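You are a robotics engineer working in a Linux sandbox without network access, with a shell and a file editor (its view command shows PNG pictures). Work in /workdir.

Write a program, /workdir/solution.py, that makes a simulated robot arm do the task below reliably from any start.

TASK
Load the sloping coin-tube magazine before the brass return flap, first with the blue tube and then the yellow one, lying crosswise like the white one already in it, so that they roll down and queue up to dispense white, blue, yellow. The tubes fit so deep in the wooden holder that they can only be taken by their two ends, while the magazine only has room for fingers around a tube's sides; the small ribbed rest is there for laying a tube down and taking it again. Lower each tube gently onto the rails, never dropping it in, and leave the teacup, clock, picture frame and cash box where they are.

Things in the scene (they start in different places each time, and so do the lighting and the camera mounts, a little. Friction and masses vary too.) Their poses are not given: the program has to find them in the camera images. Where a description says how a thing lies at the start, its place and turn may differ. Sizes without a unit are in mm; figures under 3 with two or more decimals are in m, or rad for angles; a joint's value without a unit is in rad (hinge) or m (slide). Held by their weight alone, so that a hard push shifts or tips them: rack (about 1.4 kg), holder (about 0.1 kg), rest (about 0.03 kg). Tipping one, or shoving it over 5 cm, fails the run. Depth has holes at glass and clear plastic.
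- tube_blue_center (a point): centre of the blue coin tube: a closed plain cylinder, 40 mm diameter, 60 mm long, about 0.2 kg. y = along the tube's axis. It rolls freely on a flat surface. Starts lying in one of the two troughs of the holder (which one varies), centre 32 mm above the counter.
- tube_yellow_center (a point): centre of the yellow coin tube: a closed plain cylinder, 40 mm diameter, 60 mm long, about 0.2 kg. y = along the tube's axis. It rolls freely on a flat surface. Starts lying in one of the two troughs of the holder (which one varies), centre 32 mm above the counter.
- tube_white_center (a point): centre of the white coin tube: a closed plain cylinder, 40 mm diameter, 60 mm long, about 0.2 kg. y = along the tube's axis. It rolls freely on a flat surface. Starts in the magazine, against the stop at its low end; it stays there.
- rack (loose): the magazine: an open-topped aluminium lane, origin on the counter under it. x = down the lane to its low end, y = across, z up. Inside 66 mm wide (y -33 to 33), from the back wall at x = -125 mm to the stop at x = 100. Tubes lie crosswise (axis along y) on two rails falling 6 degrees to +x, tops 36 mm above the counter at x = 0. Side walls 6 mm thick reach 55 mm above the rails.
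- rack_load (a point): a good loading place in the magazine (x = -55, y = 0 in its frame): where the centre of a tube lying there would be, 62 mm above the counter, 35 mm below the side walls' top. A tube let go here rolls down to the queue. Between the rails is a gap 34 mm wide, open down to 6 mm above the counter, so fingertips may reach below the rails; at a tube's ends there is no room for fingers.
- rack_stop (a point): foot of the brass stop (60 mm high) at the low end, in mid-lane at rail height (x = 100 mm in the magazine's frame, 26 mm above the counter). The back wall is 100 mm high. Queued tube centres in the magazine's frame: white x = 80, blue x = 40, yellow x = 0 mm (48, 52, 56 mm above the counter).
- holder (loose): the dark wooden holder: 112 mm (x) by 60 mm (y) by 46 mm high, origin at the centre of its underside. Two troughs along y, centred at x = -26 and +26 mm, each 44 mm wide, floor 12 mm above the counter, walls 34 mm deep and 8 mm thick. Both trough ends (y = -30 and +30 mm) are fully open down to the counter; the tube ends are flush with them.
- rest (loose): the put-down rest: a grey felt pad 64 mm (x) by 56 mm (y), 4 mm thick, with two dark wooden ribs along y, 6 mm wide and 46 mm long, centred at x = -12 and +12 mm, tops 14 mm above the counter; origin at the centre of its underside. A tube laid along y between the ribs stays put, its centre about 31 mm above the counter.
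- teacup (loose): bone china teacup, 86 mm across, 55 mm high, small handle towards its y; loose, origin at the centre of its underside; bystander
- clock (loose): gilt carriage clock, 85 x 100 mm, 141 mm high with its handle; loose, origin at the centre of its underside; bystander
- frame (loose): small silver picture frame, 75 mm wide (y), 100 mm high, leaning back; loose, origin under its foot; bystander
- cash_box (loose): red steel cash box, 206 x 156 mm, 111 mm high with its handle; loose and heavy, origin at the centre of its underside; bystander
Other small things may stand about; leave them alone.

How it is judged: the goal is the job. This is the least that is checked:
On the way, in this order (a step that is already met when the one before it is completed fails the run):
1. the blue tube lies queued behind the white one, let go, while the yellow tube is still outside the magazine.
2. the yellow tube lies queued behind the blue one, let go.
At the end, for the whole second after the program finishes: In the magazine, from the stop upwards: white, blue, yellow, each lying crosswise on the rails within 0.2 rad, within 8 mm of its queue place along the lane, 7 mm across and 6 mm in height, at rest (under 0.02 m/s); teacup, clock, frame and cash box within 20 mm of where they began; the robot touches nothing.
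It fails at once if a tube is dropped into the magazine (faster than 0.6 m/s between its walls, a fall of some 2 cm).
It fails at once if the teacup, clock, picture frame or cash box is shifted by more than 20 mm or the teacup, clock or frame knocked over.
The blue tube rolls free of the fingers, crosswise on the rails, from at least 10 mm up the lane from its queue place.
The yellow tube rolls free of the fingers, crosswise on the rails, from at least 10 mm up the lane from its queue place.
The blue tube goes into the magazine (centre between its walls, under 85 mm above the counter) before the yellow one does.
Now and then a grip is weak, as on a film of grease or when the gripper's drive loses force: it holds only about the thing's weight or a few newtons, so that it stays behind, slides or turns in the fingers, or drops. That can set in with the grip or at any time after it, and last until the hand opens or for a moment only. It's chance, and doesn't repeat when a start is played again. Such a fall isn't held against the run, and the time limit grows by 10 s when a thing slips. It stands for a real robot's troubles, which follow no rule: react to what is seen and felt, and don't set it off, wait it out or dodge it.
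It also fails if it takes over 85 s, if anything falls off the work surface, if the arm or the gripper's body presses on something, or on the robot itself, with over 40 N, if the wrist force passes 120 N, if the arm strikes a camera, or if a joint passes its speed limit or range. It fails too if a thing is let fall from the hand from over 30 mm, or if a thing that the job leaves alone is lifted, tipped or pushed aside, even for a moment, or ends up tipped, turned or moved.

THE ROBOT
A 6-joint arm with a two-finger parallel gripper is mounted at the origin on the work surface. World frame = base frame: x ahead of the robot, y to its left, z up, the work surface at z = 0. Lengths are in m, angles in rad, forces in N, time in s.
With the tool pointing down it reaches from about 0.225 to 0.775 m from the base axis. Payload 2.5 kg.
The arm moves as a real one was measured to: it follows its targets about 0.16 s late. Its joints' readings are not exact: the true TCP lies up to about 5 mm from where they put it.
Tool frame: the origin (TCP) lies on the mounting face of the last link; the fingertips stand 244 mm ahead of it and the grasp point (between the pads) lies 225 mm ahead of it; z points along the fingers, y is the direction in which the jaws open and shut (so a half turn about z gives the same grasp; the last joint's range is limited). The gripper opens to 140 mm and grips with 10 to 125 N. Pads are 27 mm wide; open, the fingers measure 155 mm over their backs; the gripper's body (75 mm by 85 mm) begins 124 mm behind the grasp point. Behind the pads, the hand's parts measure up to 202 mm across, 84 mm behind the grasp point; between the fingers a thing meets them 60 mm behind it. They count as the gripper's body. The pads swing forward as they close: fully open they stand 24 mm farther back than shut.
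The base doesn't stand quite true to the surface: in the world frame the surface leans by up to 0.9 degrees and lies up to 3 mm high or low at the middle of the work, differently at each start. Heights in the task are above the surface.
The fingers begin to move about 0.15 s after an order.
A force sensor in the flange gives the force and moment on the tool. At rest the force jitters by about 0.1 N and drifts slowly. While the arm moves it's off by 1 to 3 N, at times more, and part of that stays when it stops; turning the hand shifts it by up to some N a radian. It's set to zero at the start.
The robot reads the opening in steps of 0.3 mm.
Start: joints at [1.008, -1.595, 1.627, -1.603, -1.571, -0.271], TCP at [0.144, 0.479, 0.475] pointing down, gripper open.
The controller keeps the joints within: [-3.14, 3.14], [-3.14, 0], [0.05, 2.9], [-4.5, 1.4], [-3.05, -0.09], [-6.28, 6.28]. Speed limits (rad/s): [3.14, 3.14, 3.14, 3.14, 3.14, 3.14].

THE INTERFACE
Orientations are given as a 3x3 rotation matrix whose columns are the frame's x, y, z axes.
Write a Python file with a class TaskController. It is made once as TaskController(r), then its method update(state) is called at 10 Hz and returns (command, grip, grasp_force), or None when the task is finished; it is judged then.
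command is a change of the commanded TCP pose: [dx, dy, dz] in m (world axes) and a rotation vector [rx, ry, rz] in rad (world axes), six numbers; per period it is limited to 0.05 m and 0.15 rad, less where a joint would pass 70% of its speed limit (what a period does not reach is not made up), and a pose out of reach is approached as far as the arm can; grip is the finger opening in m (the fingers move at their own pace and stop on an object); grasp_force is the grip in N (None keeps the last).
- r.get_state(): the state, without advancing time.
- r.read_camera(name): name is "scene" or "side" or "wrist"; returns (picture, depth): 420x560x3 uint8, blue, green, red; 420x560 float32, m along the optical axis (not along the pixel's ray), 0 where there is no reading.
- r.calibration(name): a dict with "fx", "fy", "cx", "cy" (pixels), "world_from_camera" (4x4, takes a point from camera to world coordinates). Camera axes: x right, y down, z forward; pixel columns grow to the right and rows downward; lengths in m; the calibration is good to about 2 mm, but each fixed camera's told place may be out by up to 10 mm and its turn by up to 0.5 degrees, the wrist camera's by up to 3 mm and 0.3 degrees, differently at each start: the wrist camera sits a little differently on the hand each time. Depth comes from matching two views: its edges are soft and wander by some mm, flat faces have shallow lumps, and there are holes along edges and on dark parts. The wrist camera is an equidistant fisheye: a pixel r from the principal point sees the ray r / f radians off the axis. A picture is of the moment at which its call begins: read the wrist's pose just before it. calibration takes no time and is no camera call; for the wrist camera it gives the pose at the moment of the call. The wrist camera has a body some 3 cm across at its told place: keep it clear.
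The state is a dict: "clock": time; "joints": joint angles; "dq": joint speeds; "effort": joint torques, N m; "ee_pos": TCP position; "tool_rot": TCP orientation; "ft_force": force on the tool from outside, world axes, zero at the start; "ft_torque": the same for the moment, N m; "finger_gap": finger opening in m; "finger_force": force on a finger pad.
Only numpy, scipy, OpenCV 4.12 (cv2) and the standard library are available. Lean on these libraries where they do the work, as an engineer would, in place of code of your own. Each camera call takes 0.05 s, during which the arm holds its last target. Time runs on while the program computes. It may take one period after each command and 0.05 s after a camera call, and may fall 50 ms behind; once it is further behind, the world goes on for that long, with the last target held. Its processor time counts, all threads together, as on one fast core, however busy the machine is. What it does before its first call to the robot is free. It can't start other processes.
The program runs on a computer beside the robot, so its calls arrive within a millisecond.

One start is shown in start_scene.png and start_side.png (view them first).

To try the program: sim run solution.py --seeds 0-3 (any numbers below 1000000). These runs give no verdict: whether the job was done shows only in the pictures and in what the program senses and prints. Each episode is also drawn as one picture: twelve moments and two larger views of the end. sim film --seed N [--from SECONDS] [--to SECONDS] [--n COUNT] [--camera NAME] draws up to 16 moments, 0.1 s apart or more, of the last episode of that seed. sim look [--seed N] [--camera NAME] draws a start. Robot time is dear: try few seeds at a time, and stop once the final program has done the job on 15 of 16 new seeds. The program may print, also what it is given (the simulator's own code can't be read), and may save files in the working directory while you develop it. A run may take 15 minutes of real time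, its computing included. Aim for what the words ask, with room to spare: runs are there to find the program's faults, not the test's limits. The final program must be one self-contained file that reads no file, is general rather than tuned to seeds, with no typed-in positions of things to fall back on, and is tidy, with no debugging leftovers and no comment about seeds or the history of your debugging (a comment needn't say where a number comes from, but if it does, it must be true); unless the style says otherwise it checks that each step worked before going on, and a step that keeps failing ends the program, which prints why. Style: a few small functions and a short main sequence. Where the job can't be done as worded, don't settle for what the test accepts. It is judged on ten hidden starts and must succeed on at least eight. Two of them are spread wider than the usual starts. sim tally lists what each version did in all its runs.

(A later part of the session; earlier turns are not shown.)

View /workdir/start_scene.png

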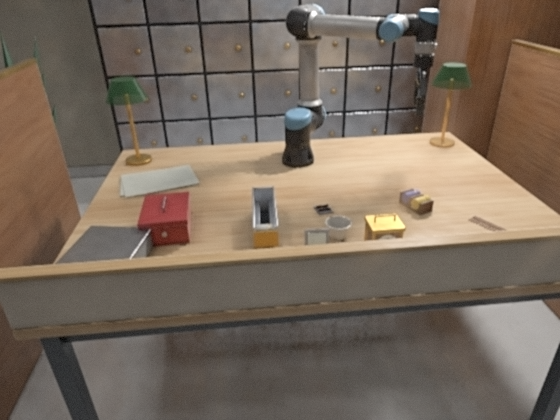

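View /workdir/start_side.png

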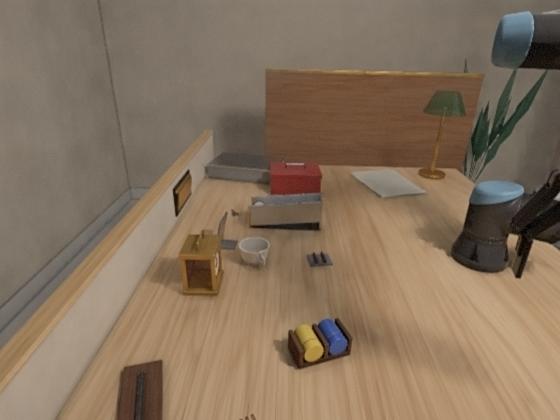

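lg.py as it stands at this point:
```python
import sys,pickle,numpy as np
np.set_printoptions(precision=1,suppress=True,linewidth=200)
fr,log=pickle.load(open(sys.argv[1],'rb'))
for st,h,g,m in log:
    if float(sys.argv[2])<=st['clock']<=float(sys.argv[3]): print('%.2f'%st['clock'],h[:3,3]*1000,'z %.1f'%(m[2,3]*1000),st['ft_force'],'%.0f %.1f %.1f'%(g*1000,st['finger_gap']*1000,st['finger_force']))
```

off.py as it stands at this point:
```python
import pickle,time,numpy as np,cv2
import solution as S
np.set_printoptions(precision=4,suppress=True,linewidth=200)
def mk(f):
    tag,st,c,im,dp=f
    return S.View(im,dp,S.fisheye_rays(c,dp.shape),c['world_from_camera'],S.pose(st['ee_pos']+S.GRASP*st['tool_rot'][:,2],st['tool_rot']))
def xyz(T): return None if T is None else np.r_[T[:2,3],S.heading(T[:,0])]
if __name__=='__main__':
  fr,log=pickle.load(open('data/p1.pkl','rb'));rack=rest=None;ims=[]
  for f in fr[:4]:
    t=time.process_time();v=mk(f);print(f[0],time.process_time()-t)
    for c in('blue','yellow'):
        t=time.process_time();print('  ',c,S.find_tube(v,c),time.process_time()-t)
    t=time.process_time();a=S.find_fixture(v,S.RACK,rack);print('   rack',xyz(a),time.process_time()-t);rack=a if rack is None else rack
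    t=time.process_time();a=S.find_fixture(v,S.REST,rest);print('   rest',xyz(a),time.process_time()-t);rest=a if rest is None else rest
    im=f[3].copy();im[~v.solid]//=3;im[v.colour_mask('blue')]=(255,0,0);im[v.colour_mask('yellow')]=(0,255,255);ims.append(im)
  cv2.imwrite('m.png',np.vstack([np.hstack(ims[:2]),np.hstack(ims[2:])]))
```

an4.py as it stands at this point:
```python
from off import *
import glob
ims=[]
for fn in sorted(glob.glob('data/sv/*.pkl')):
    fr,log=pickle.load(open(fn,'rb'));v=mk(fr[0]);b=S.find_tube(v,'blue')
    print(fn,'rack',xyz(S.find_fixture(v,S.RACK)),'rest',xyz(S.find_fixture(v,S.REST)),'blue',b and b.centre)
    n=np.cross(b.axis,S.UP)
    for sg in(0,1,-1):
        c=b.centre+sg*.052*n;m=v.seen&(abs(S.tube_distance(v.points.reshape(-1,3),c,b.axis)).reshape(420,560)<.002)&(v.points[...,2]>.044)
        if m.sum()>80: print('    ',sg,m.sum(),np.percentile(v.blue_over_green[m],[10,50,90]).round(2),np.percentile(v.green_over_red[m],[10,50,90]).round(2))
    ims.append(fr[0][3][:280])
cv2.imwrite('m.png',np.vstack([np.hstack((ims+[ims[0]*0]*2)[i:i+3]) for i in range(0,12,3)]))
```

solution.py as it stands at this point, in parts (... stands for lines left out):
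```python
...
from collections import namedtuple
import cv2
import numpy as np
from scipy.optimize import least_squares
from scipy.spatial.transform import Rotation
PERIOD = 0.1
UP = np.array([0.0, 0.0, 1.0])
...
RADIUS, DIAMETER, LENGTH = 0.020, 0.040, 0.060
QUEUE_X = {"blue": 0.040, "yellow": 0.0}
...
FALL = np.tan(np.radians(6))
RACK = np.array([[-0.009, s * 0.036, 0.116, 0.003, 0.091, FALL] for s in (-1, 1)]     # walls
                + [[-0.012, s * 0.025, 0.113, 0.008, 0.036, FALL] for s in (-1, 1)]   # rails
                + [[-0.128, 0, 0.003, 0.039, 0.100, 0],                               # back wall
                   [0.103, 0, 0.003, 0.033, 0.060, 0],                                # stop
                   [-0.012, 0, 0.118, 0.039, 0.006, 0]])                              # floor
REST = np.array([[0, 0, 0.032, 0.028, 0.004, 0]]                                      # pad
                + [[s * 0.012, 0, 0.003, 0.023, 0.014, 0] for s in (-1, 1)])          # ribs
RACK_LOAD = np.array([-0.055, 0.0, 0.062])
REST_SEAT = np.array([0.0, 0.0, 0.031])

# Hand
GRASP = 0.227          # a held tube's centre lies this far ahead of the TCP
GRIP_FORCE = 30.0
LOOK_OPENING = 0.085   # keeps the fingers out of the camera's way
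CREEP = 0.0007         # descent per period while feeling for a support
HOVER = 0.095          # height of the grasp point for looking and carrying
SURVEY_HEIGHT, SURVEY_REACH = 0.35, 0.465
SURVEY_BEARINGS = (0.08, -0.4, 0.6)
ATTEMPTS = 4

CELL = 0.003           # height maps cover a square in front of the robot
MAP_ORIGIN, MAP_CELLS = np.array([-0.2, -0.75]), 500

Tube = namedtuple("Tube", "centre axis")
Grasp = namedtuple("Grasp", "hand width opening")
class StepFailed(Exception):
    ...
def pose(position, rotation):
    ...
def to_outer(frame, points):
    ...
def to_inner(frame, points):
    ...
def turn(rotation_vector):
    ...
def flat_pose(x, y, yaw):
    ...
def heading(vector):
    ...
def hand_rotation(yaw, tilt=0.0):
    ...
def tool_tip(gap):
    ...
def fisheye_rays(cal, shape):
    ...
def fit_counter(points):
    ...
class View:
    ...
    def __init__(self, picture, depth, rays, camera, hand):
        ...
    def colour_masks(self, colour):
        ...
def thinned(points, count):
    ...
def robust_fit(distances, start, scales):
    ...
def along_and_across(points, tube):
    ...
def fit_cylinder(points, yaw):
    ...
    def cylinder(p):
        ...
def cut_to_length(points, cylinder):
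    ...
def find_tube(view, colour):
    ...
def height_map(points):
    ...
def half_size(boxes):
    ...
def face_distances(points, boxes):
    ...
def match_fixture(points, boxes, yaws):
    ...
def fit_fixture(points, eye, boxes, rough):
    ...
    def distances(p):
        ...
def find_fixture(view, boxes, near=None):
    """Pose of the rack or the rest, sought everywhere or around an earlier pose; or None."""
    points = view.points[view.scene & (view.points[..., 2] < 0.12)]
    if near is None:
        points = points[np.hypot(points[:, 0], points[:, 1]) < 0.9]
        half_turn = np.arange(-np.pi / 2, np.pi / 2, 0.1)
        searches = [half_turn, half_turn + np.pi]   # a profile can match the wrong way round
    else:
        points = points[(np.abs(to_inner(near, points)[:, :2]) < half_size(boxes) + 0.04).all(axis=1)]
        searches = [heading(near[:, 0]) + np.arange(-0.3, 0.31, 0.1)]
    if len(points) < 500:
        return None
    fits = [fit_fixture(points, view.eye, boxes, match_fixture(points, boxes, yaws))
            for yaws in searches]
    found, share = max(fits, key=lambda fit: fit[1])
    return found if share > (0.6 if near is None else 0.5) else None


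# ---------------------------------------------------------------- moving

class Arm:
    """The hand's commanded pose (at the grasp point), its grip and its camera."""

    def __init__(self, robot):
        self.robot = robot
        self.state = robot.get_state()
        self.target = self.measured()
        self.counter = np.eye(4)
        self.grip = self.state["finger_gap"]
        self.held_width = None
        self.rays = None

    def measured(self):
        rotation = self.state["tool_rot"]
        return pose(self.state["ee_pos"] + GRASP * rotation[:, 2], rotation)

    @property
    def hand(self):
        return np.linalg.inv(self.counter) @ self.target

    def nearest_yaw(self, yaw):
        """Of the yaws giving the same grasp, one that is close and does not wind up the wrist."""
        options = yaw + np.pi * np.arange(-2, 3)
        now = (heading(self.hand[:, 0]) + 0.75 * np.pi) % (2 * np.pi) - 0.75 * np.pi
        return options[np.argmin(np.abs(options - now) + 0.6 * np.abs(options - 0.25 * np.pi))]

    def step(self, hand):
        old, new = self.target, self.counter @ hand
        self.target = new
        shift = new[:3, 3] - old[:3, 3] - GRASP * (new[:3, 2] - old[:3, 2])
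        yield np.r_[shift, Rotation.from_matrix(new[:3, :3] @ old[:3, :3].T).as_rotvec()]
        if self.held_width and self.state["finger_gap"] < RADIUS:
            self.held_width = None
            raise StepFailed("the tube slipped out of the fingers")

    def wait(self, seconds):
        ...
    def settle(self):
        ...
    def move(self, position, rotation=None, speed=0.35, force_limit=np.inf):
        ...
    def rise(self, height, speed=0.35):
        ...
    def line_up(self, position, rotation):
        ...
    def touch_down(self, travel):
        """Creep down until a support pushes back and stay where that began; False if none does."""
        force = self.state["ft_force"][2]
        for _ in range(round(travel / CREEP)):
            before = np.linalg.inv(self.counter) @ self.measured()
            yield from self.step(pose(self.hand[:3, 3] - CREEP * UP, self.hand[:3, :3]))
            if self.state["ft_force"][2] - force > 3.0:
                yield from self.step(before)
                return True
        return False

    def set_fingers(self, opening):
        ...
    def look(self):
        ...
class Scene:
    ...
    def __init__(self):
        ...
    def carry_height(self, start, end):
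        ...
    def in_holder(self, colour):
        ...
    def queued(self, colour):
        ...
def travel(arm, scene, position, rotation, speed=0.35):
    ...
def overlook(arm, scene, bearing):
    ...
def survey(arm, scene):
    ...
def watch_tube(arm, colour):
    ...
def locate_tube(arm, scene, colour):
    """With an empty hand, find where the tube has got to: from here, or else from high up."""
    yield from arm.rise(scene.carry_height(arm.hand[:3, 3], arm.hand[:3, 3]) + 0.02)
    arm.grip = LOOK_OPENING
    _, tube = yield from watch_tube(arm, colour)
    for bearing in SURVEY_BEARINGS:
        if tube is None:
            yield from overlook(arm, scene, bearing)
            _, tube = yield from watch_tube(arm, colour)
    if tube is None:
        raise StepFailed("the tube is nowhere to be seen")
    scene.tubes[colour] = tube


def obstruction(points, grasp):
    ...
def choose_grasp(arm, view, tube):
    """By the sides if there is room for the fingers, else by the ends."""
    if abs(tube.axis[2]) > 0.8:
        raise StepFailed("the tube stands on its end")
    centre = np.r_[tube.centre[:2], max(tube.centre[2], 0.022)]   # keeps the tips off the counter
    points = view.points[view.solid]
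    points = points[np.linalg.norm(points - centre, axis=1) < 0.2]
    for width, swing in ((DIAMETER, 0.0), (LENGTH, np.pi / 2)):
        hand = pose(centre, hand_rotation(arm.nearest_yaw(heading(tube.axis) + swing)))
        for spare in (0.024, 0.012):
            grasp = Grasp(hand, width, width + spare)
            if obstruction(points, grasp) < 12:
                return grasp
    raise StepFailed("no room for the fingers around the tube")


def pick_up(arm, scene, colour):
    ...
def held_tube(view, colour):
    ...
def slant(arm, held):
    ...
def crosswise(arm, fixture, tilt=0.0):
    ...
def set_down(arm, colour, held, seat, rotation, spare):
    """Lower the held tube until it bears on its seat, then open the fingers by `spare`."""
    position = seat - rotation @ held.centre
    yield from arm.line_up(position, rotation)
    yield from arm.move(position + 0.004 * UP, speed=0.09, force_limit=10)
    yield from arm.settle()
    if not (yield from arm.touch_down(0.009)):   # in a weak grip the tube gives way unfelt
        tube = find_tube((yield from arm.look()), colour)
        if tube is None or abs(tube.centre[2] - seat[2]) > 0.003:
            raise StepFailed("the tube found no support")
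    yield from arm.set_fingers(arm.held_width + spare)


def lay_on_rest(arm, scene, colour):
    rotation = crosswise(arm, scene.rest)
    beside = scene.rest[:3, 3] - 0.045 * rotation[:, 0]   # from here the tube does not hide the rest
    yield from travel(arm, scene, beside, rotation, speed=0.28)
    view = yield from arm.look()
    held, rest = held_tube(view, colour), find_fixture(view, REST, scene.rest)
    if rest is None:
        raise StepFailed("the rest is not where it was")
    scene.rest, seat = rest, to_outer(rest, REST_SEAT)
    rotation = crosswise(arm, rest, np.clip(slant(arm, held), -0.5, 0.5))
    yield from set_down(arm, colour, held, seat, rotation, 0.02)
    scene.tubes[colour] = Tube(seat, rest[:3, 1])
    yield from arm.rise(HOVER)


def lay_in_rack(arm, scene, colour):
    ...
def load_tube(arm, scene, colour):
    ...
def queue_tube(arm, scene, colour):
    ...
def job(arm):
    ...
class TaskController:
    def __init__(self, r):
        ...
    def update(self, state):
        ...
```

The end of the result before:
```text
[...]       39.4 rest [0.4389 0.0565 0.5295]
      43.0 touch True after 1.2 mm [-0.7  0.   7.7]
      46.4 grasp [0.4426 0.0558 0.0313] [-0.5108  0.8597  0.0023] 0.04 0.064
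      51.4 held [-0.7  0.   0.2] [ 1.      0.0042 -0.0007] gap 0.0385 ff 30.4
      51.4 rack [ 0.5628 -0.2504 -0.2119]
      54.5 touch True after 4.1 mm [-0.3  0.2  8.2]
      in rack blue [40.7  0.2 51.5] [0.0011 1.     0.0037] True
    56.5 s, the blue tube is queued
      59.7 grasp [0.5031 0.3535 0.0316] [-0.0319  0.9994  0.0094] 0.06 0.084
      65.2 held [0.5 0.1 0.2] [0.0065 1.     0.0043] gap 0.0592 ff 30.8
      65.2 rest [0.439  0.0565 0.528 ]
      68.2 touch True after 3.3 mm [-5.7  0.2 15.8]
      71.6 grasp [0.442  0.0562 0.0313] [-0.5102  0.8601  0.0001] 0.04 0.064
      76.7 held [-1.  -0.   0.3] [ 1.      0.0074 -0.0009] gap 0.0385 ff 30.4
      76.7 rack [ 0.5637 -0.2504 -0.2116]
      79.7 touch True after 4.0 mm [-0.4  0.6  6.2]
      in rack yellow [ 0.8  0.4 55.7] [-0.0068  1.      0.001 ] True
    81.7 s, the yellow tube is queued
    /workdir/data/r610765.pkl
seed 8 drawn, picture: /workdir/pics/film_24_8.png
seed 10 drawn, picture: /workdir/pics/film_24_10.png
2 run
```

```bash
cd /workdir; python3 -c "
import pickle
fr,log=pickle.load(open('data/r604587.pkl','rb'));print([(i,round(f[1]['clock'],1)) for i,f in enumerate(fr)])"; sim film --seed 8 --from 31.4 --to 33 --n 12 --camera wrist; python3 lg.py data/r604587.pkl 17.8 19.3
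```

View /workdir/pics/film_24_8.png

```text
[(0, 2.3), (1, 5.2), (2, 5.4), (3, 5.5), (4, 10.0), (5, 16.0), (6, 16.2), (7, 16.3), (8, 19.4), (9, 19.5), (10, 19.7), (11, 20.3), (12, 20.5), (13, 20.6), (14, 25.7), (15, 25.8), (16, 26.0), (17, 27.2), (18, 27.4), (19, 27.5), (20, 32.9), (21, 35.3), (22, 35.4), (23, 36.9), (24, 37.0), (25, 39.0), (26, 39.1)]
picture: /workdir/pics/part_0_8.png
17.86 [452.7  11.9  31.5] z 32.1 [ 0.8 -0.  -0.4] 64 63.9 0.0
17.96 [452.7  11.9  31.5] z 31.7 [ 1.1 -0.3  0.4] 0 63.9 0.0
18.06 [452.7  11.9  31.5] z 31.5 [1.  0.  0.1] 0 63.9 0.0
18.16 [452.7  11.9  31.5] z 31.5 [ 1.1 -0.  -0.2] 0 54.0 0.0
18.26 [452.7  11.9  31.5] z 31.6 [ 0.7 -0.4  1.8] 0 38.3 31.2
18.36 [452.7  11.9  36.5] z 31.6 [ 0.7 -0.4  1.5] 0 38.3 31.2
18.46 [452.7  11.9  49.9] z 31.9 [ 1.1 -0.5 -3. ] 0 38.3 30.8
18.56 [452.7  11.9  68.7] z 35.4 [ 1.7 -0.3 -1.4] 0 39.3 11.0
18.66 [452.7  11.9  90.3] z 45.0 [ 2.  -0.4 -2.7] 0 39.3 9.1
18.76 [452.7  11.9 111.9] z 60.6 [-0.7 -0.4  3.9] 0 30.4 4.8
18.86 [452.7  11.9 113.4] z 80.0 [ 1.1 -0.3 -0.3] 0 0.5 0.0
18.96 [452.7  11.9 115. ] z 99.3 [0.8 1.2 1.8] 0 0.0 0.0
19.06 [452.7  11.9 115. ] z 109.2 [0.6 0.4 0.4] 85 0.0 0.0
19.16 [452.7  11.9 115. ] z 113.1 [ 0.4 -0.4  0. ] 85 0.0 0.0
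19.26 [452.7  11.9 115. ] z 114.4 [ 0.6  0.5 -0.1] 85 10.0 0.0
```

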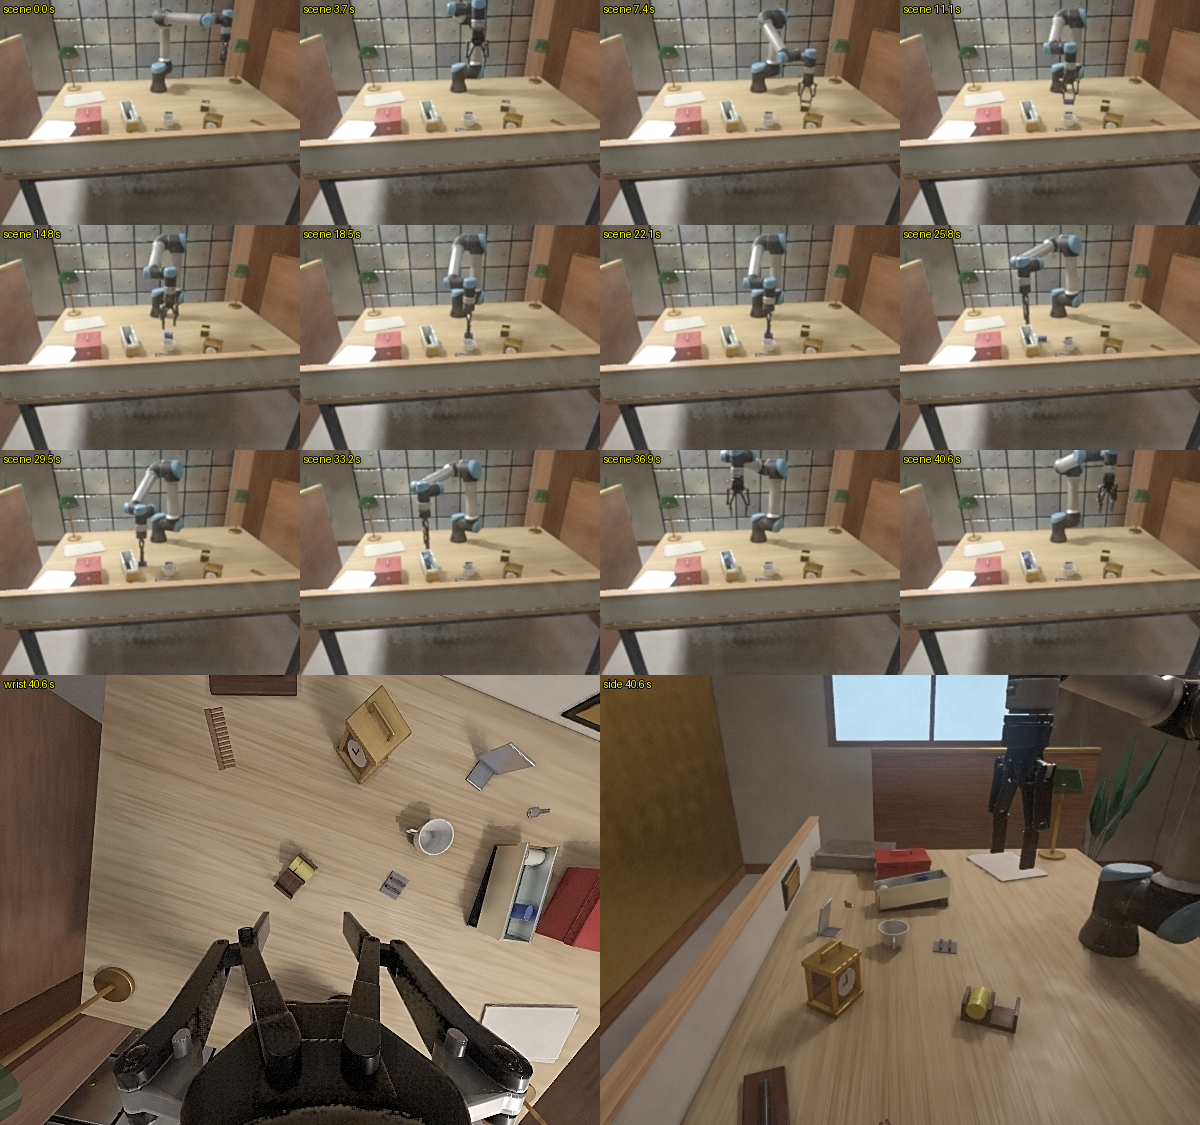

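```bash
cd /workdir; python3 - <<'E'
s=open('solution.py').read()
def rep(a,b):
    global s
    assert s.count(a)==1,a
    s=s.replace(a,b)
rep("CREEP = 0.0007 ","CREEP = 0.0005 ")
rep("- force > 3.0:","- force > TOUCH_FORCE:")
rep("GRIP_FORCE = 30.0\n","GRIP_FORCE, TOUCH_FORCE = 30.0, 2.3\n")
rep("position + 0.004 * UP","position + 0.003 * UP")
rep("touch_down(0.009)","touch_down(0.008)")
rep("[0.0, 0.0, 0.031]","[0.0, 0.0, 0.0315]")
rep("seat, rotation, 0.02)","seat, rotation, 0.016)")
rep('"the tube is nowhere to be seen"','"the tube is out of sight, or stands on its end"')
rep('''    if abs(tube.axis[2]) > 0.8:
        raise StepFailed("the tube stands on its end")
''','')
rep("ATTEMPTS = 4","ATTEMPTS = 5")
rep('''        if self.held_width and self.state["finger_gap"] < RADIUS:''','''        if self.held_width and self.state["finger_gap"] < DIAMETER / 2:''')
rep('''    def step(self, hand):
''','''    def step(self, hand):
        """Command the hand to a pose for one period, and watch that a held tube is still there."""
''')
rep('''    @property
    def hand(self):
''','''    @property
    def hand(self):
        """The commanded pose in the counter's frame."""
''')
rep('''    def measured(self):
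''','''    def measured(self):
        """The hand's pose in the world, as the joints tell it."""
''')
rep("# Hand\n","# Hand and motion\n")
open('solution.py','w').write(s)
E
cat solution.py; python3 -m pyflakes solution.py 2>&1 | head; awk 'length>105' solution.py
```

```text
"""Load the coin-tube magazine with the blue tube, then the yellow one.

Each tube is taken from the holder by its ends, laid on the rest, taken again by its sides
and lowered onto the rails. Every step starts from a fresh wrist-camera look, so a tube that
slips is simply found and taken again. Positions are in the counter's frame (z = height above
the counter), in metres. Steps that move the robot are generators yielding one command a period.
"""
from collections import namedtuple

import cv2
import numpy as np
from scipy.optimize import least_squares
from scipy.spatial.transform import Rotation

PERIOD = 0.1
UP = np.array([0.0, 0.0, 1.0])

# Tubes
RADIUS, DIAMETER, LENGTH = 0.020, 0.040, 0.060
QUEUE_X = {"blue": 0.040, "yellow": 0.0}

# Fixtures as boxes: centre x, y, half size x, y, top at x = 0, fall of the top per unit of x
FALL = np.tan(np.radians(6))
RACK = np.array([[-0.009, s * 0.036, 0.116, 0.003, 0.091, FALL] for s in (-1, 1)]     # walls
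                + [[-0.012, s * 0.025, 0.113, 0.008, 0.036, FALL] for s in (-1, 1)]   # rails
                + [[-0.128, 0, 0.003, 0.039, 0.100, 0],                               # back wall
                   [0.103, 0, 0.003, 0.033, 0.060, 0],                                # stop
                   [-0.012, 0, 0.118, 0.039, 0.006, 0]])                              # floor
REST = np.array([[0, 0, 0.032, 0.028, 0.004, 0]]                                      # pad
                + [[s * 0.012, 0, 0.003, 0.023, 0.014, 0] for s in (-1, 1)])          # ribs
RACK_LOAD = np.array([-0.055, 0.0, 0.062])
REST_SEAT = np.array([0.0, 0.0, 0.0315])

# Hand and motion
GRASP = 0.227          # a held tube's centre lies this far ahead of the TCP
GRIP_FORCE, TOUCH_FORCE = 30.0, 2.3
LOOK_OPENING = 0.085   # keeps the fingers out of the camera's way
CREEP = 0.0005         # descent per period while feeling for a support
HOVER = 0.095          # height of the grasp point for looking and carrying
SURVEY_HEIGHT, SURVEY_REACH = 0.35, 0.465
SURVEY_BEARINGS = (0.08, -0.4, 0.6)
ATTEMPTS = 5

CELL = 0.003           # height maps cover a square in front of the robot
MAP_ORIGIN, MAP_CELLS = np.array([-0.2, -0.75]), 500

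Tube = namedtuple("Tube", "centre axis")
Grasp = namedtuple("Grasp", "hand width opening")


class StepFailed(Exception):
    """A step did not work; the message says why."""


# ---------------------------------------------------------------- geometry

def pose(position, rotation):
    matrix = np.eye(4)
    matrix[:3, :3], matrix[:3, 3] = rotation, position
    return matrix


def to_outer(frame, points):
    return points @ frame[:3, :3].T + frame[:3, 3]


def to_inner(frame, points):
    return (points - frame[:3, 3]) @ frame[:3, :3]


def turn(rotation_vector):
    return Rotation.from_rotvec(rotation_vector).as_matrix()


def flat_pose(x, y, yaw):
    return pose([x, y, 0.0], turn(yaw * UP))


def heading(vector):
    return np.arctan2(vector[1], vector[0])


def hand_rotation(yaw, tilt=0.0):
    """Fingers down with the tool's x at `yaw`, then tilted about the jaws' direction."""
    return turn(yaw * UP) @ np.diag([1.0, -1.0, -1.0]) @ turn([0.0, tilt, 0.0])


def tool_tip(gap):
    """How far the fingertips stand ahead of the grasp point at this opening."""
    return 0.244 - 0.024 * (gap / 0.140) ** 2 - GRASP


# ---------------------------------------------------------------- seeing

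def fisheye_rays(cal, shape):
    """Per pixel, the point seen at depth 1."""
    v, u = np.mgrid[:shape[0], :shape[1]]
    x, y = (u - cal["cx"]) / cal["fx"], (v - cal["cy"]) / cal["fy"]
    angle = np.hypot(x, y) + 1e-9
    stretch = np.tan(angle) / angle
    return np.dstack([x * stretch, y * stretch, np.ones(shape)])


def fit_counter(points):
    """The counter's frame in the world, from the plane most of the points lie in."""
    terms = np.c_[points[:, :2], np.ones(len(points))]
    plane = np.zeros(3)
    for band in (0.025, 0.008, 0.004, 0.002, 0.002):
        near = np.abs(points[:, 2] - terms @ plane) < band
        if near.sum() < 200:
            raise StepFailed("the counter is not in view")
        plane = np.linalg.lstsq(terms[near], points[near, 2], rcond=None)[0]
    return pose([0.0, 0.0, plane[2]], turn([plane[1], -plane[0], 0.0]))


class View:
    """One wrist picture as coloured points in the counter's frame."""

    def __init__(self, picture, depth, rays, camera, hand):
        local = rays * depth[..., None]
        seen = depth > 0
        self.counter = fit_counter(to_outer(camera, local[::6, ::6][seen[::6, ::6]]))
        self.hand = np.linalg.inv(self.counter) @ hand
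        camera = np.linalg.inv(self.counter) @ camera
        self.eye, self.points, self.seen = camera[:3, 3], to_outer(camera, local), seen

        # `scene` leaves out the hand and what it holds; `solid` also the smeared depth at edges.
        in_hand = to_inner(self.hand, self.points)
        own = (seen & (np.abs(in_hand[..., 0]) < 0.045) & (np.abs(in_hand[..., 1]) < 0.11)
               & (in_hand[..., 2] < 0.02))
        self.scene = seen & (cv2.dilate(own.astype(np.uint8), np.ones((9, 9))) == 0)
        filled = np.where(seen, depth, cv2.medianBlur(depth, 3))
        step = cv2.morphologyEx(filled, cv2.MORPH_GRADIENT, np.ones((3, 3)))
        self.solid = self.scene & (step < 0.025 * depth)

        # Colours are taken relative to the counter's, which cancels the light's tint.
        logs = np.log(cv2.GaussianBlur(picture, (3, 3), 0).astype(np.float32) + 4)
        tint = logs[..., :2] - logs[..., 1:]
        on_counter = seen & (np.abs(self.points[..., 2]) < 0.002)
        tint -= np.median(tint[on_counter][::20], axis=0)
        self.blue_over_green, self.green_over_red = tint[..., 0], tint[..., 1]

    def colour_masks(self, colour):
        """Raised pixels that may be a tube of this colour: the clear ones, then also the pale."""
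        if colour == "blue":
            masks = [self.blue_over_green > level for level in (0.45, 0.33)]
        else:
            masks = [(self.blue_over_green < level) & (self.green_over_red > -0.08)
                     for level in (-0.13, -0.04)]
        return [mask & self.seen & (self.points[..., 2] > 0.008) for mask in masks]


def thinned(points, count):
    return points[np.linspace(0, len(points) - 1, min(count, len(points))).astype(int)]


def robust_fit(distances, start, scales):
    """Least squares that trusts distant points less and less."""
    for scale in scales:
        fit = least_squares(distances, start, loss="cauchy", f_scale=scale, x_scale="jac",
                            ftol=1e-4, max_nfev=20)
        start = fit.x
    return fit


def along_and_across(points, tube):
    """Per point: its place along the tube's axis, and its distance from the curved surface."""
    along = (points - tube.centre) @ tube.axis
    return along, np.linalg.norm(points - tube.centre - np.outer(along, tube.axis), axis=1) - RADIUS


def fit_cylinder(points, yaw):
    """An endless cylinder through the points, starting from a level one at `yaw`."""
    middle = np.append(np.median(points[:, :2], axis=0), np.percentile(points[:, 2], 90) - RADIUS)
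    basis = turn(yaw * UP)

    def cylinder(p):
        return Tube(middle + basis[:, 1:] @ p[:2], basis @ np.r_[1.0, p[2:]] / np.sqrt(1 + p[2:] @ p[2:]))

    return cylinder(robust_fit(lambda p: along_and_across(points, cylinder(p))[1],
                               np.zeros(4), (0.003, 0.001)).x)


def cut_to_length(points, cylinder):
    """The tube-long stretch of a cylinder that holds most points, and how tube-like its top is."""
    along, across = along_and_across(points, cylinder)
    rise = (points - cylinder.centre - np.outer(along, cylinder.axis))[:, 2]
    surface = (np.abs(across) < 0.002) & (rise > 0.008)
    shifts = np.arange(-0.03, 0.0301, 0.0005)
    counts = (np.abs(along[surface] - shifts[:, None]) < LENGTH / 2).sum(axis=1)
    shift = shifts[counts >= 0.99 * counts.max()].mean()
    sideways = np.sqrt(np.maximum((across + RADIUS) ** 2 - rise ** 2, 0))
    top = (np.abs(along - shift) < 0.026) & (sideways < 0.016) & (rise > 0) & (rise < 0.03)
    if (top & surface).sum() < 100 or along[top & surface].std() < 0.009:
        return None, 0.0
    return Tube(cylinder.centre + shift * cylinder.axis, cylinder.axis), surface[top].mean()


def find_tube(view, colour):
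    """The lying tube of this colour, or None. Colour proposes places and the shape decides."""
    for mask in view.colour_masks(colour):
        mask = cv2.morphologyEx(mask.astype(np.uint8), cv2.MORPH_OPEN, np.ones((3, 3)))
        _, labels, stats, _ = cv2.connectedComponentsWithStats(cv2.dilate(mask, np.ones((5, 5))))
        for label in 1 + np.argsort(-stats[1:, cv2.CC_STAT_AREA])[:6]:
            patch = thinned(view.points[(labels == label) & (mask > 0)], 900)
            if len(patch) < 80:
                continue
            around = view.seen & (np.abs(view.points - np.median(patch, axis=0)) < 0.06).all(axis=2)
            yaw = heading(np.linalg.eigh(np.cov(patch[:, :2].T))[1][:, 1])
            for swing in (0.0, np.pi / 2):
                cylinder = fit_cylinder(patch, yaw + swing)
                if np.mean(np.abs(along_and_across(patch, cylinder)[1]) < 0.002) > 0.5:
                    tube, likeness = cut_to_length(view.points[around], cylinder)
                    if likeness > 0.8:
                        return tube
    return None


def height_map(points):
    """Greatest height in each cell, indexed [x, y]."""
    cells = np.floor((points[:, :2] - MAP_ORIGIN) / CELL).astype(int)
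    inside = ((cells >= 0) & (cells < MAP_CELLS)).all(axis=1)
    heights = np.zeros((MAP_CELLS, MAP_CELLS), np.float32)
    np.maximum.at(heights, tuple(cells[inside].T), points[inside, 2].astype(np.float32))
    return heights


def half_size(boxes):
    return (np.abs(boxes[:, :2]) + boxes[:, 2:4]).max(axis=0)


def face_distances(points, boxes):
    """Indexed [face, point, box]: how far a point is outside each of the sides and the top."""
    x, y, z = points.T[..., None]
    dx, dy = x - boxes[:, 0], y - boxes[:, 1]
    return np.array([dx - boxes[:, 2], -dx - boxes[:, 2], dy - boxes[:, 3], -dy - boxes[:, 3],
                     z - boxes[:, 4] + boxes[:, 5] * x])


def match_fixture(points, boxes, yaws):
    """Rough x, y, yaw of a fixture, by sliding its height profile over the points'."""
    low = np.maximum((points[:, :2].min(axis=0) - MAP_ORIGIN) // CELL, 0).astype(int)
    high = ((points[:, :2].max(axis=0) - MAP_ORIGIN) // CELL).astype(int)
    half = int((np.linalg.norm(half_size(boxes)) + 0.009) / CELL)
    heights = np.minimum(height_map(points), np.float32(1.2 * boxes[:, 4].max()))
    heights = np.pad(heights[low[0]:high[0] + 1, low[1]:high[1] + 1], half)
    heights = cv2.GaussianBlur(cv2.morphologyEx(heights, cv2.MORPH_CLOSE, np.ones((2, 2))), (3, 3), 0)
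    grid = np.mgrid[-half:half + 1, -half:half + 1, :1].reshape(3, -1).T * CELL
    best_score, best = -np.inf, None
    for yaw in yaws:
        faces = face_distances(to_inner(flat_pose(0, 0, yaw), grid), boxes)
        outside = faces[:4].max(axis=0)
        profile = np.where(outside < CELL / 2, -faces[4], 0).max(axis=1)
        profile = profile.reshape(2 * half + 1, -1).astype(np.float32)
        weight = (outside.min(axis=1) < 0.009).reshape(profile.shape).astype(np.float32)
        score = (2 * cv2.matchTemplate(heights, profile, cv2.TM_CCORR)
                 - cv2.matchTemplate(heights ** 2, weight, cv2.TM_CCORR) - (profile ** 2).sum())
        if score.max() > best_score:
            cell = np.unravel_index(score.argmax(), score.shape)
            best_score, best = score.max(), np.r_[MAP_ORIGIN + (low + cell + 0.5) * CELL, yaw]
    return best


def fit_fixture(points, eye, boxes, rough):
    """A fixture's exact pose, and the share of the raised points there that lie on its faces."""
    inside = np.abs(to_inner(flat_pose(*rough), points)[:, :2]) < half_size(boxes) + 0.008
    points = thinned(points[inside.all(axis=1)], 2000)
    raised = points[:, 2] > 0.002
    if raised.sum() < 200:
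        return None, 0.0

    # Only faces turned to the camera count, or a thin wall would fit with its wrong side.
    visible = face_distances(to_inner(flat_pose(*rough), eye[None]), boxes) > 0

    def distances(p):
        faces = face_distances(to_inner(flat_pose(*p), points), boxes)
        front = np.where(visible, faces, -np.inf).max(axis=0)
        beyond = np.where(visible, 0.0, faces).max(axis=0)
        return np.minimum(np.hypot(front, beyond).min(axis=1), np.abs(points[:, 2]))

    fit = robust_fit(distances, rough, (0.004, 0.001))
    return flat_pose(*fit.x), np.mean(fit.fun[raised] < 0.002)


def find_fixture(view, boxes, near=None):
    """Pose of the rack or the rest, sought everywhere or around an earlier pose; or None."""
    points = view.points[view.scene & (view.points[..., 2] < 0.12)]
    if near is None:
        points = points[np.hypot(points[:, 0], points[:, 1]) < 0.9]
        half_turn = np.arange(-np.pi / 2, np.pi / 2, 0.1)
        searches = [half_turn, half_turn + np.pi]   # a profile can match the wrong way round
    else:
        points = points[(np.abs(to_inner(near, points)[:, :2]) < half_size(boxes) + 0.04).all(axis=1)]
        searches = [heading(near[:, 0]) + np.arange(-0.3, 0.31, 0.1)]
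    if len(points) < 500:
        return None
    fits = [fit_fixture(points, view.eye, boxes, match_fixture(points, boxes, yaws))
            for yaws in searches]
    found, share = max(fits, key=lambda fit: fit[1])
    return found if share > (0.6 if near is None else 0.5) else None


# ---------------------------------------------------------------- moving

class Arm:
    """The hand's commanded pose (at the grasp point), its grip and its camera."""

    def __init__(self, robot):
        self.robot = robot
        self.state = robot.get_state()
        self.target = self.measured()
        self.counter = np.eye(4)
        self.grip = self.state["finger_gap"]
        self.held_width = None
        self.rays = None

    def measured(self):
        """The hand's pose in the world, as the joints tell it."""
        rotation = self.state["tool_rot"]
        return pose(self.state["ee_pos"] + GRASP * rotation[:, 2], rotation)

    @property
    def hand(self):
        """The commanded pose in the counter's frame."""
        return np.linalg.inv(self.counter) @ self.target

    def nearest_yaw(self, yaw):
        """Of the yaws giving the same grasp, one that is close and does not wind up the wrist."""
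        options = yaw + np.pi * np.arange(-2, 3)
        now = (heading(self.hand[:, 0]) + 0.75 * np.pi) % (2 * np.pi) - 0.75 * np.pi
        return options[np.argmin(np.abs(options - now) + 0.6 * np.abs(options - 0.25 * np.pi))]

    def step(self, hand):
        """Command the hand to a pose for one period, and watch that a held tube is still there."""
        old, new = self.target, self.counter @ hand
        self.target = new
        shift = new[:3, 3] - old[:3, 3] - GRASP * (new[:3, 2] - old[:3, 2])
        yield np.r_[shift, Rotation.from_matrix(new[:3, :3] @ old[:3, :3].T).as_rotvec()]
        if self.held_width and self.state["finger_gap"] < DIAMETER / 2:
            self.held_width = None
            raise StepFailed("the tube slipped out of the fingers")

    def wait(self, seconds):
        for _ in range(round(seconds / PERIOD)):
            yield from self.step(self.hand)

    def settle(self):
        for _ in range(10):
            yield from self.wait(PERIOD)
            if np.abs(self.state["dq"]).max() < 0.015:
                break

    def move(self, position, rotation=None, speed=0.35, force_limit=np.inf):
        """A smooth straight move; stops and fails if the hand is pushed back by `force_limit`."""
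        start, force = self.hand, self.state["ft_force"]
        shift = position - start[:3, 3]
        spin = (np.zeros(3) if rotation is None
                else Rotation.from_matrix(rotation @ start[:3, :3].T).as_rotvec())
        length, angle = np.linalg.norm(shift), np.linalg.norm(spin)
        seconds = max(1.5 * length / speed, 1.5 * angle / 1.4, np.sqrt(6 * length / 1.2), PERIOD)
        for t in np.linspace(0, 1, int(np.ceil(seconds / PERIOD)) + 1)[1:]:
            s = t * t * (3 - 2 * t)
            yield from self.step(pose(start[:3, 3] + s * shift, turn(s * spin) @ start[:3, :3]))
            if (force - self.state["ft_force"]) @ shift > force_limit * length:
                yield from self.step(np.linalg.inv(self.counter) @ self.measured())
                raise StepFailed("the hand met something on its way")

    def rise(self, height, speed=0.35):
        position = self.hand[:3, 3]
        if height > position[2] + 0.001:
            yield from self.move(np.r_[position[:2], height], speed=speed)

    def line_up(self, position, rotation):
        """Go straight above `position`, keeping the height."""
        yield from self.move(np.r_[position[:2], self.hand[2, 3]], rotation, speed=0.2)
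        yield from self.wait(0.2)

    def touch_down(self, travel):
        """Creep down until a support pushes back and stay where that began; False if none does."""
        force = self.state["ft_force"][2]
        for _ in range(round(travel / CREEP)):
            before = np.linalg.inv(self.counter) @ self.measured()
            yield from self.step(pose(self.hand[:3, 3] - CREEP * UP, self.hand[:3, :3]))
            if self.state["ft_force"][2] - force > TOUCH_FORCE:
                yield from self.step(before)
                return True
        return False

    def set_fingers(self, opening):
        self.grip, self.held_width = opening, None
        yield from self.wait(0.3)
        for _ in range(12):
            gap = self.state["finger_gap"]
            yield from self.wait(PERIOD)
            if abs(self.state["finger_gap"] - gap) < 0.0005:
                break

    def look(self):
        yield from self.settle()
        self.state = self.robot.get_state()
        cal = self.robot.calibration("wrist")
        picture, depth = self.robot.read_camera("wrist")
        if self.rays is None:
            self.rays = fisheye_rays(cal, depth.shape)
        hand = self.measured()
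        if np.abs(hand - self.target).max() > 0.003:   # the controller cut a move short
            self.target = hand
        view = View(picture, depth, self.rays, cal["world_from_camera"], hand)
        self.counter = view.counter
        return view


# ---------------------------------------------------------------- the job

class Scene:
    """What is known of the counter: the fixtures' poses, where the tubes are, how tall things are."""

    def __init__(self):
        self.rack = self.rest = None
        self.tubes, self.troughs = {}, {}
        self.heights = np.zeros((MAP_CELLS, MAP_CELLS), np.float32)

    def carry_height(self, start, end):
        """Height of the grasp point at which hand and tube clear everything along the way."""
        corridor = np.zeros(self.heights.shape, np.uint8)
        ends = [tuple(int(c) for c in (p[:2] - MAP_ORIGIN)[::-1] / CELL) for p in (start, end)]
        cv2.line(corridor, *ends, 1, int(0.12 / CELL))
        return max(HOVER, self.heights[corridor > 0].max(initial=0) + RADIUS + 0.027)

    def in_holder(self, colour):
        return np.linalg.norm(self.tubes[colour].centre - self.troughs[colour]) < 0.015

    def queued(self, colour):
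        tube = self.tubes[colour]
        x, y, z = to_inner(self.rack, tube.centre)
        return (abs(x - QUEUE_X[colour]) < 0.006 and abs(y) < 0.02
                and abs(z - (0.056 - FALL * x)) < 0.005
                and abs(tube.axis @ self.rack[:3, 1]) > np.cos(0.18))


def travel(arm, scene, position, rotation, speed=0.35):
    """Rise clear of everything on the way, then go over to `position`, no lower than that."""
    height = scene.carry_height(arm.hand[:3, 3], position)
    yield from arm.rise(height, speed)
    yield from arm.move(np.r_[position[:2], max(height, position[2])], rotation, speed)


def overlook(arm, scene, bearing):
    """Look down on a sector of the counter from high up and note how tall things are."""
    position = np.r_[SURVEY_REACH * np.cos(bearing), SURVEY_REACH * np.sin(bearing), SURVEY_HEIGHT]
    yield from travel(arm, scene, position, hand_rotation(bearing / 2), speed=0.42)
    view = yield from arm.look()
    points = view.points[view.solid]
    scene.heights = np.maximum(scene.heights, height_map(points[points[:, 2] < 0.2]))
    return view


def survey(arm, scene):
    """Find the magazine, the rest and both tubes."""
    arm.grip = LOOK_OPENING
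    for bearing in SURVEY_BEARINGS:
        view = yield from overlook(arm, scene, bearing)
        if scene.rack is None:
            scene.rack = find_fixture(view, RACK)
        if scene.rest is None:
            scene.rest = find_fixture(view, REST)
        for colour in QUEUE_X:
            scene.tubes[colour] = scene.tubes.get(colour) or find_tube(view, colour)
        found = {"magazine": scene.rack, "rest": scene.rest, **scene.tubes}
        missing = [name for name, thing in found.items() if thing is None]
        if not missing:
            scene.troughs = {colour: tube.centre for colour, tube in scene.tubes.items()}
            return
    raise StepFailed("not found: " + ", ".join(missing))


def watch_tube(arm, colour):
    """Look until the tube lies still. Returns the view and the tube (None if it is not seen)."""
    places = []
    for _ in range(25):
        view = yield from arm.look()
        tube = find_tube(view, colour)
        if tube is None:
            return view, None
        places.append(tube.centre)
        rolled = np.cross(np.array(places[-3:]) - tube.centre, tube.axis)
        if len(places) >= 3 and np.abs(rolled).max() < 0.001:
            return view, tube
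    raise StepFailed("the tube keeps rolling")


def locate_tube(arm, scene, colour):
    """With an empty hand, find where the tube has got to: from here, or else from high up."""
    yield from arm.rise(scene.carry_height(arm.hand[:3, 3], arm.hand[:3, 3]) + 0.02)
    arm.grip = LOOK_OPENING
    _, tube = yield from watch_tube(arm, colour)
    for bearing in SURVEY_BEARINGS:
        if tube is None:
            yield from overlook(arm, scene, bearing)
            _, tube = yield from watch_tube(arm, colour)
    if tube is None:
        raise StepFailed("the tube is out of sight, or stands on its end")
    scene.tubes[colour] = tube


def obstruction(points, grasp):
    """How many points lie where the open fingers and their linkage come down."""
    x, y, z = to_inner(grasp.hand, points).T
    x, y, tip = np.abs(x), np.abs(y), tool_tip(grasp.width)
    pads = (x < 0.0155) & (y > grasp.width / 2 + 0.004) & (y < grasp.opening / 2 + 0.010) & (z < tip)
    linkage = (x < 0.025) & (y < grasp.opening / 2 + 0.036) & (z < tip - 0.062)
    return np.count_nonzero(pads | linkage)


def choose_grasp(arm, view, tube):
    """By the sides if there is room for the fingers, else by the ends."""
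    centre = np.r_[tube.centre[:2], max(tube.centre[2], 0.022)]   # keeps the tips off the counter
    points = view.points[view.solid]
    points = points[np.linalg.norm(points - centre, axis=1) < 0.2]
    for width, swing in ((DIAMETER, 0.0), (LENGTH, np.pi / 2)):
        hand = pose(centre, hand_rotation(arm.nearest_yaw(heading(tube.axis) + swing)))
        for spare in (0.024, 0.012):
            grasp = Grasp(hand, width, width + spare)
            if obstruction(points, grasp) < 12:
                return grasp
    raise StepFailed("no room for the fingers around the tube")


def pick_up(arm, scene, colour):
    """Take the tube from where it was last seen."""
    tube = scene.tubes[colour]
    arm.grip = LOOK_OPENING
    yaw = arm.nearest_yaw(heading(tube.axis) + (np.pi / 2 if scene.in_holder(colour) else 0.0))
    yield from travel(arm, scene, tube.centre + 0.07 * UP, hand_rotation(yaw))
    view, tube = yield from watch_tube(arm, colour)
    if tube is None:
        raise StepFailed("the tube is not where it was")
    scene.tubes[colour] = tube

    grasp = choose_grasp(arm, view, tube)
    arm.grip = grasp.opening
    yield from arm.line_up(grasp.hand[:3, 3], grasp.hand[:3, :3])
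    yield from arm.move(grasp.hand[:3, 3], speed=0.12, force_limit=12)
    yield from arm.settle()
    yield from arm.set_fingers(0.0)
    if abs(arm.state["finger_gap"] - grasp.width) > 0.005:
        yield from arm.set_fingers(grasp.opening)
        raise StepFailed("the fingers did not close on the tube")
    arm.held_width = grasp.width


def held_tube(view, colour):
    """The held tube in the hand's frame, its axis pointing along +x or +y."""
    tube = find_tube(view, colour)
    if tube is None or np.linalg.norm(tube.centre - view.hand[:3, 3]) > 0.045:
        raise StepFailed("the tube is not seen in the hand")
    centre, axis = to_inner(view.hand, tube.centre), tube.axis @ view.hand[:3, :3]
    axis = axis * np.sign(axis[0] + axis[1])
    if axis[0] > 0.9:   # the end facing the camera tells best where the tube is lengthwise
        offsets = to_inner(view.hand, view.points[view.seen]) - (centre + axis * LENGTH / 2)
        along = offsets[np.linalg.norm(offsets, axis=1) < 0.015] @ axis
        if len(along) > 50:
            centre = centre + np.median(along) * axis
    return Tube(centre, axis)


def slant(arm, held):
    """The tilt of the hand that makes the held tube level."""
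    return 0.0 if arm.held_width == LENGTH else np.arctan2(held.axis[2], held.axis[0])


def crosswise(arm, fixture, tilt=0.0):
    """The hand's rotation that lays the held tube along the fixture's y."""
    yaw = heading(fixture[:, 0 if arm.held_width == LENGTH else 1])
    return hand_rotation(arm.nearest_yaw(yaw), tilt)


def set_down(arm, colour, held, seat, rotation, spare):
    """Lower the held tube until it bears on its seat, then open the fingers by `spare`."""
    position = seat - rotation @ held.centre
    yield from arm.line_up(position, rotation)
    yield from arm.move(position + 0.003 * UP, speed=0.09, force_limit=10)
    yield from arm.settle()
    if not (yield from arm.touch_down(0.008)):   # in a weak grip the tube gives way unfelt
        tube = find_tube((yield from arm.look()), colour)
        if tube is None or abs(tube.centre[2] - seat[2]) > 0.003:
            raise StepFailed("the tube found no support")
    yield from arm.set_fingers(arm.held_width + spare)


def lay_on_rest(arm, scene, colour):
    rotation = crosswise(arm, scene.rest)
    beside = scene.rest[:3, 3] - 0.045 * rotation[:, 0]   # from here the tube does not hide the rest
    yield from travel(arm, scene, beside, rotation, speed=0.28)
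    view = yield from arm.look()
    held, rest = held_tube(view, colour), find_fixture(view, REST, scene.rest)
    if rest is None:
        raise StepFailed("the rest is not where it was")
    scene.rest, seat = rest, to_outer(rest, REST_SEAT)
    rotation = crosswise(arm, rest, np.clip(slant(arm, held), -0.5, 0.5))
    yield from set_down(arm, colour, held, seat, rotation, 0.016)
    scene.tubes[colour] = Tube(seat, rest[:3, 1])
    yield from arm.rise(HOVER)


def lay_in_rack(arm, scene, colour):
    yield from travel(arm, scene, to_outer(scene.rack, RACK_LOAD), crosswise(arm, scene.rack), speed=0.25)
    view = yield from arm.look()
    held, rack = held_tube(view, colour), find_fixture(view, RACK, scene.rack)
    if rack is None:
        raise StepFailed("the magazine is not where it was")
    scene.rack = rack
    if abs(slant(arm, held)) > 0.15 or abs(held.centre[0]) > 0.01:
        raise StepFailed("the tube sits askew in the fingers")
    rotation = crosswise(arm, rack, slant(arm, held))
    yield from set_down(arm, colour, held, to_outer(rack, RACK_LOAD), rotation, 0.012)
    yield from arm.rise(0.17, speed=0.17)


def load_tube(arm, scene, colour):
    """One try at getting a tube into the queue. A tube still in hand is first gripped afresh."""
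    regrip = bool(arm.held_width)
    if not regrip:
        yield from pick_up(arm, scene, colour)
    if regrip or arm.held_width == LENGTH:
        yield from lay_on_rest(arm, scene, colour)
        yield from pick_up(arm, scene, colour)
    if arm.held_width == LENGTH:
        raise StepFailed("no room to take the tube by its sides")
    yield from lay_in_rack(arm, scene, colour)
    yield from locate_tube(arm, scene, colour)
    if not scene.queued(colour):
        raise StepFailed("the tube did not roll into the queue")


def queue_tube(arm, scene, colour):
    """Keep trying until the tube is seen queued."""
    for attempt in range(ATTEMPTS):
        try:
            if attempt and not arm.held_width:
                yield from locate_tube(arm, scene, colour)
            if arm.held_width or not scene.queued(colour):
                yield from load_tube(arm, scene, colour)
            return
        except StepFailed as failure:
            print(f"{arm.state['clock']:.1f} s, {colour} tube: {failure}")
    raise StepFailed(f"the {colour} tube could not be loaded in {ATTEMPTS} tries")


def job(arm):
    scene = Scene()
    yield from survey(arm, scene)
    for colour in ("blue", "yellow"):
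        yield from queue_tube(arm, scene, colour)
        print(f"{arm.state['clock']:.1f} s, the {colour} tube is queued")


class TaskController:
    def __init__(self, r):
        self.arm = Arm(r)
        self.steps = job(self.arm)

    def update(self, state):
        self.arm.state = state
        try:
            return next(self.steps), self.arm.grip, GRIP_FORCE
        except StepFailed as failure:
            print("Giving up:", failure)
        except StopIteration:
            pass
        return None
        return Tube(middle + basis[:, 1:] @ p[:2], basis @ np.r_[1.0, p[2:]] / np.sqrt(1 + p[2:] @ p[2:]))
    yield from travel(arm, scene, to_outer(scene.rack, RACK_LOAD), crosswise(arm, scene.rack), speed=0.25)
```

```bash
cd /workdir; python3 - <<'E'
s=open('solution.py').read()
def rep(a,b):
    global s
    assert s.count(a)==1,a
    s=s.replace(a,b)
rep('''        return Tube(middle + basis[:, 1:] @ p[:2], basis @ np.r_[1.0, p[2:]] / np.sqrt(1 + p[2:] @ p[2:]))
''','''        axis = basis @ np.r_[1.0, p[2:]]
        return Tube(middle + basis[:, 1:] @ p[:2], axis / np.linalg.norm(axis))
''')
rep('''    yield from travel(arm, scene, to_outer(scene.rack, RACK_LOAD), crosswise(arm, scene.rack), speed=0.25)
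''','''    rotation = crosswise(arm, scene.rack)
    yield from travel(arm, scene, to_outer(scene.rack, RACK_LOAD), rotation, speed=0.25)
''')
open('solution.py','w').write(s)
E
cat > an7.py <<'E'
from off import *
import glob
ff=S.fit_fixture;sh=[]
def f2(*a):
    r=ff(*a);sh.append(round(r[1],2));return r
S.fit_fixture=f2
for fn in sorted(glob.glob('data/sv/*.pkl')+glob.glob('data/r*.pkl')):
    fr,log=pickle.load(open(fn,'rb'));v=mk(fr[0]);sh.clear();S.find_fixture(v,S.RACK);o=[]
    for f in fr[1:]:
        if abs(f[1]['finger_gap']-.085)>.002: continue
        v=mk(f)
        for c in('blue','yellow'):
            t=S.find_tube(v,c)
            if t and np.linalg.norm(t.centre[:2]-v.hand[:2,3])<.012 and t.centre[2]<.04:
                p=v.points[v.solid]
                o.append((round(t.centre[1],2),[S.obstruction(p,S.Grasp(S.pose(t.centre,S.hand_rotation(S.heading(t.axis)+sw)),w,w+sp)) for w,sw,sp in((.04,0,.024),(.04,0,.012),(.06,np.pi/2,.024))]))
    print(fn,[float(x) for x in sh],[(float(a),[int(x) for x in b]) for a,b in o[::3]])
E
python3 an7.py
```

```text
data/r559508.pkl [0.77, 0.61] [(0.24, [705, 472, 0]), (-0.1, [0, 0, 0]), (0.23, [307, 307, 0]), (-0.1, [0, 0, 0])]
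data/r564689.pkl [0.77, 0.62] [(0.34, [702, 446, 0]), (-0.03, [0, 0, 0]), (0.35, [296, 296, 0]), (-0.03, [0, 0, 0])]
data/r592539.pkl [0.76, 0.58] [(0.26, [984, 670, 0]), (0.1, [0, 0, 0]), (0.23, [248, 248, 0]), (-0.03, [0, 0, 0])]
data/r604587.pkl [0.76, 0.6] [(0.3, [711, 475, 0]), (0.01, [0, 0, 0]), (0.01, [0, 0, 0]), (0.01, [0, 0, 0]), (-0.17, [0, 0, 970])]
data/r606042.pkl [0.76, 0.6] [(0.35, [959, 641, 0]), (0.01, [0, 0, 0]), (0.35, [259, 259, 0]), (0.01, [0, 0, 0])]
data/r608210.pkl [0.74, 0.59] [(0.25, [702, 475, 0]), (-0.01, [0, 0, 0]), (0.27, [304, 304, 0]), (-0.01, [0, 0, 0])]
data/r610765.pkl [0.76, 0.59] [(0.35, [674, 446, 0]), (0.06, [0, 0, 0]), (-0.11, [0, 0, 0]), (0.06, [0, 0, 0]), (0.35, [307, 307, 0]), (0.06, [0, 0, 0])]
data/sv/r559508.pkl [0.78, 0.61] []
data/sv/r564085.pkl [0.75, 0.6] []
data/sv/r564689.pkl [0.79, 0.62] []
data/sv/r568748.pkl [0.76, 0.57] []
data/sv/r592539.pkl [0.78, 0.63] []
data/sv/r592884.pkl [0.77, 0.59] []
data/sv/r604587.pkl [0.77, 0.6] []
data/sv/r606042.pkl [0.77, 0.6] []
data/sv/r608210.pkl [0.77, 0.61] []
data/sv/r610765.pkl [0.77, 0.6] []
```

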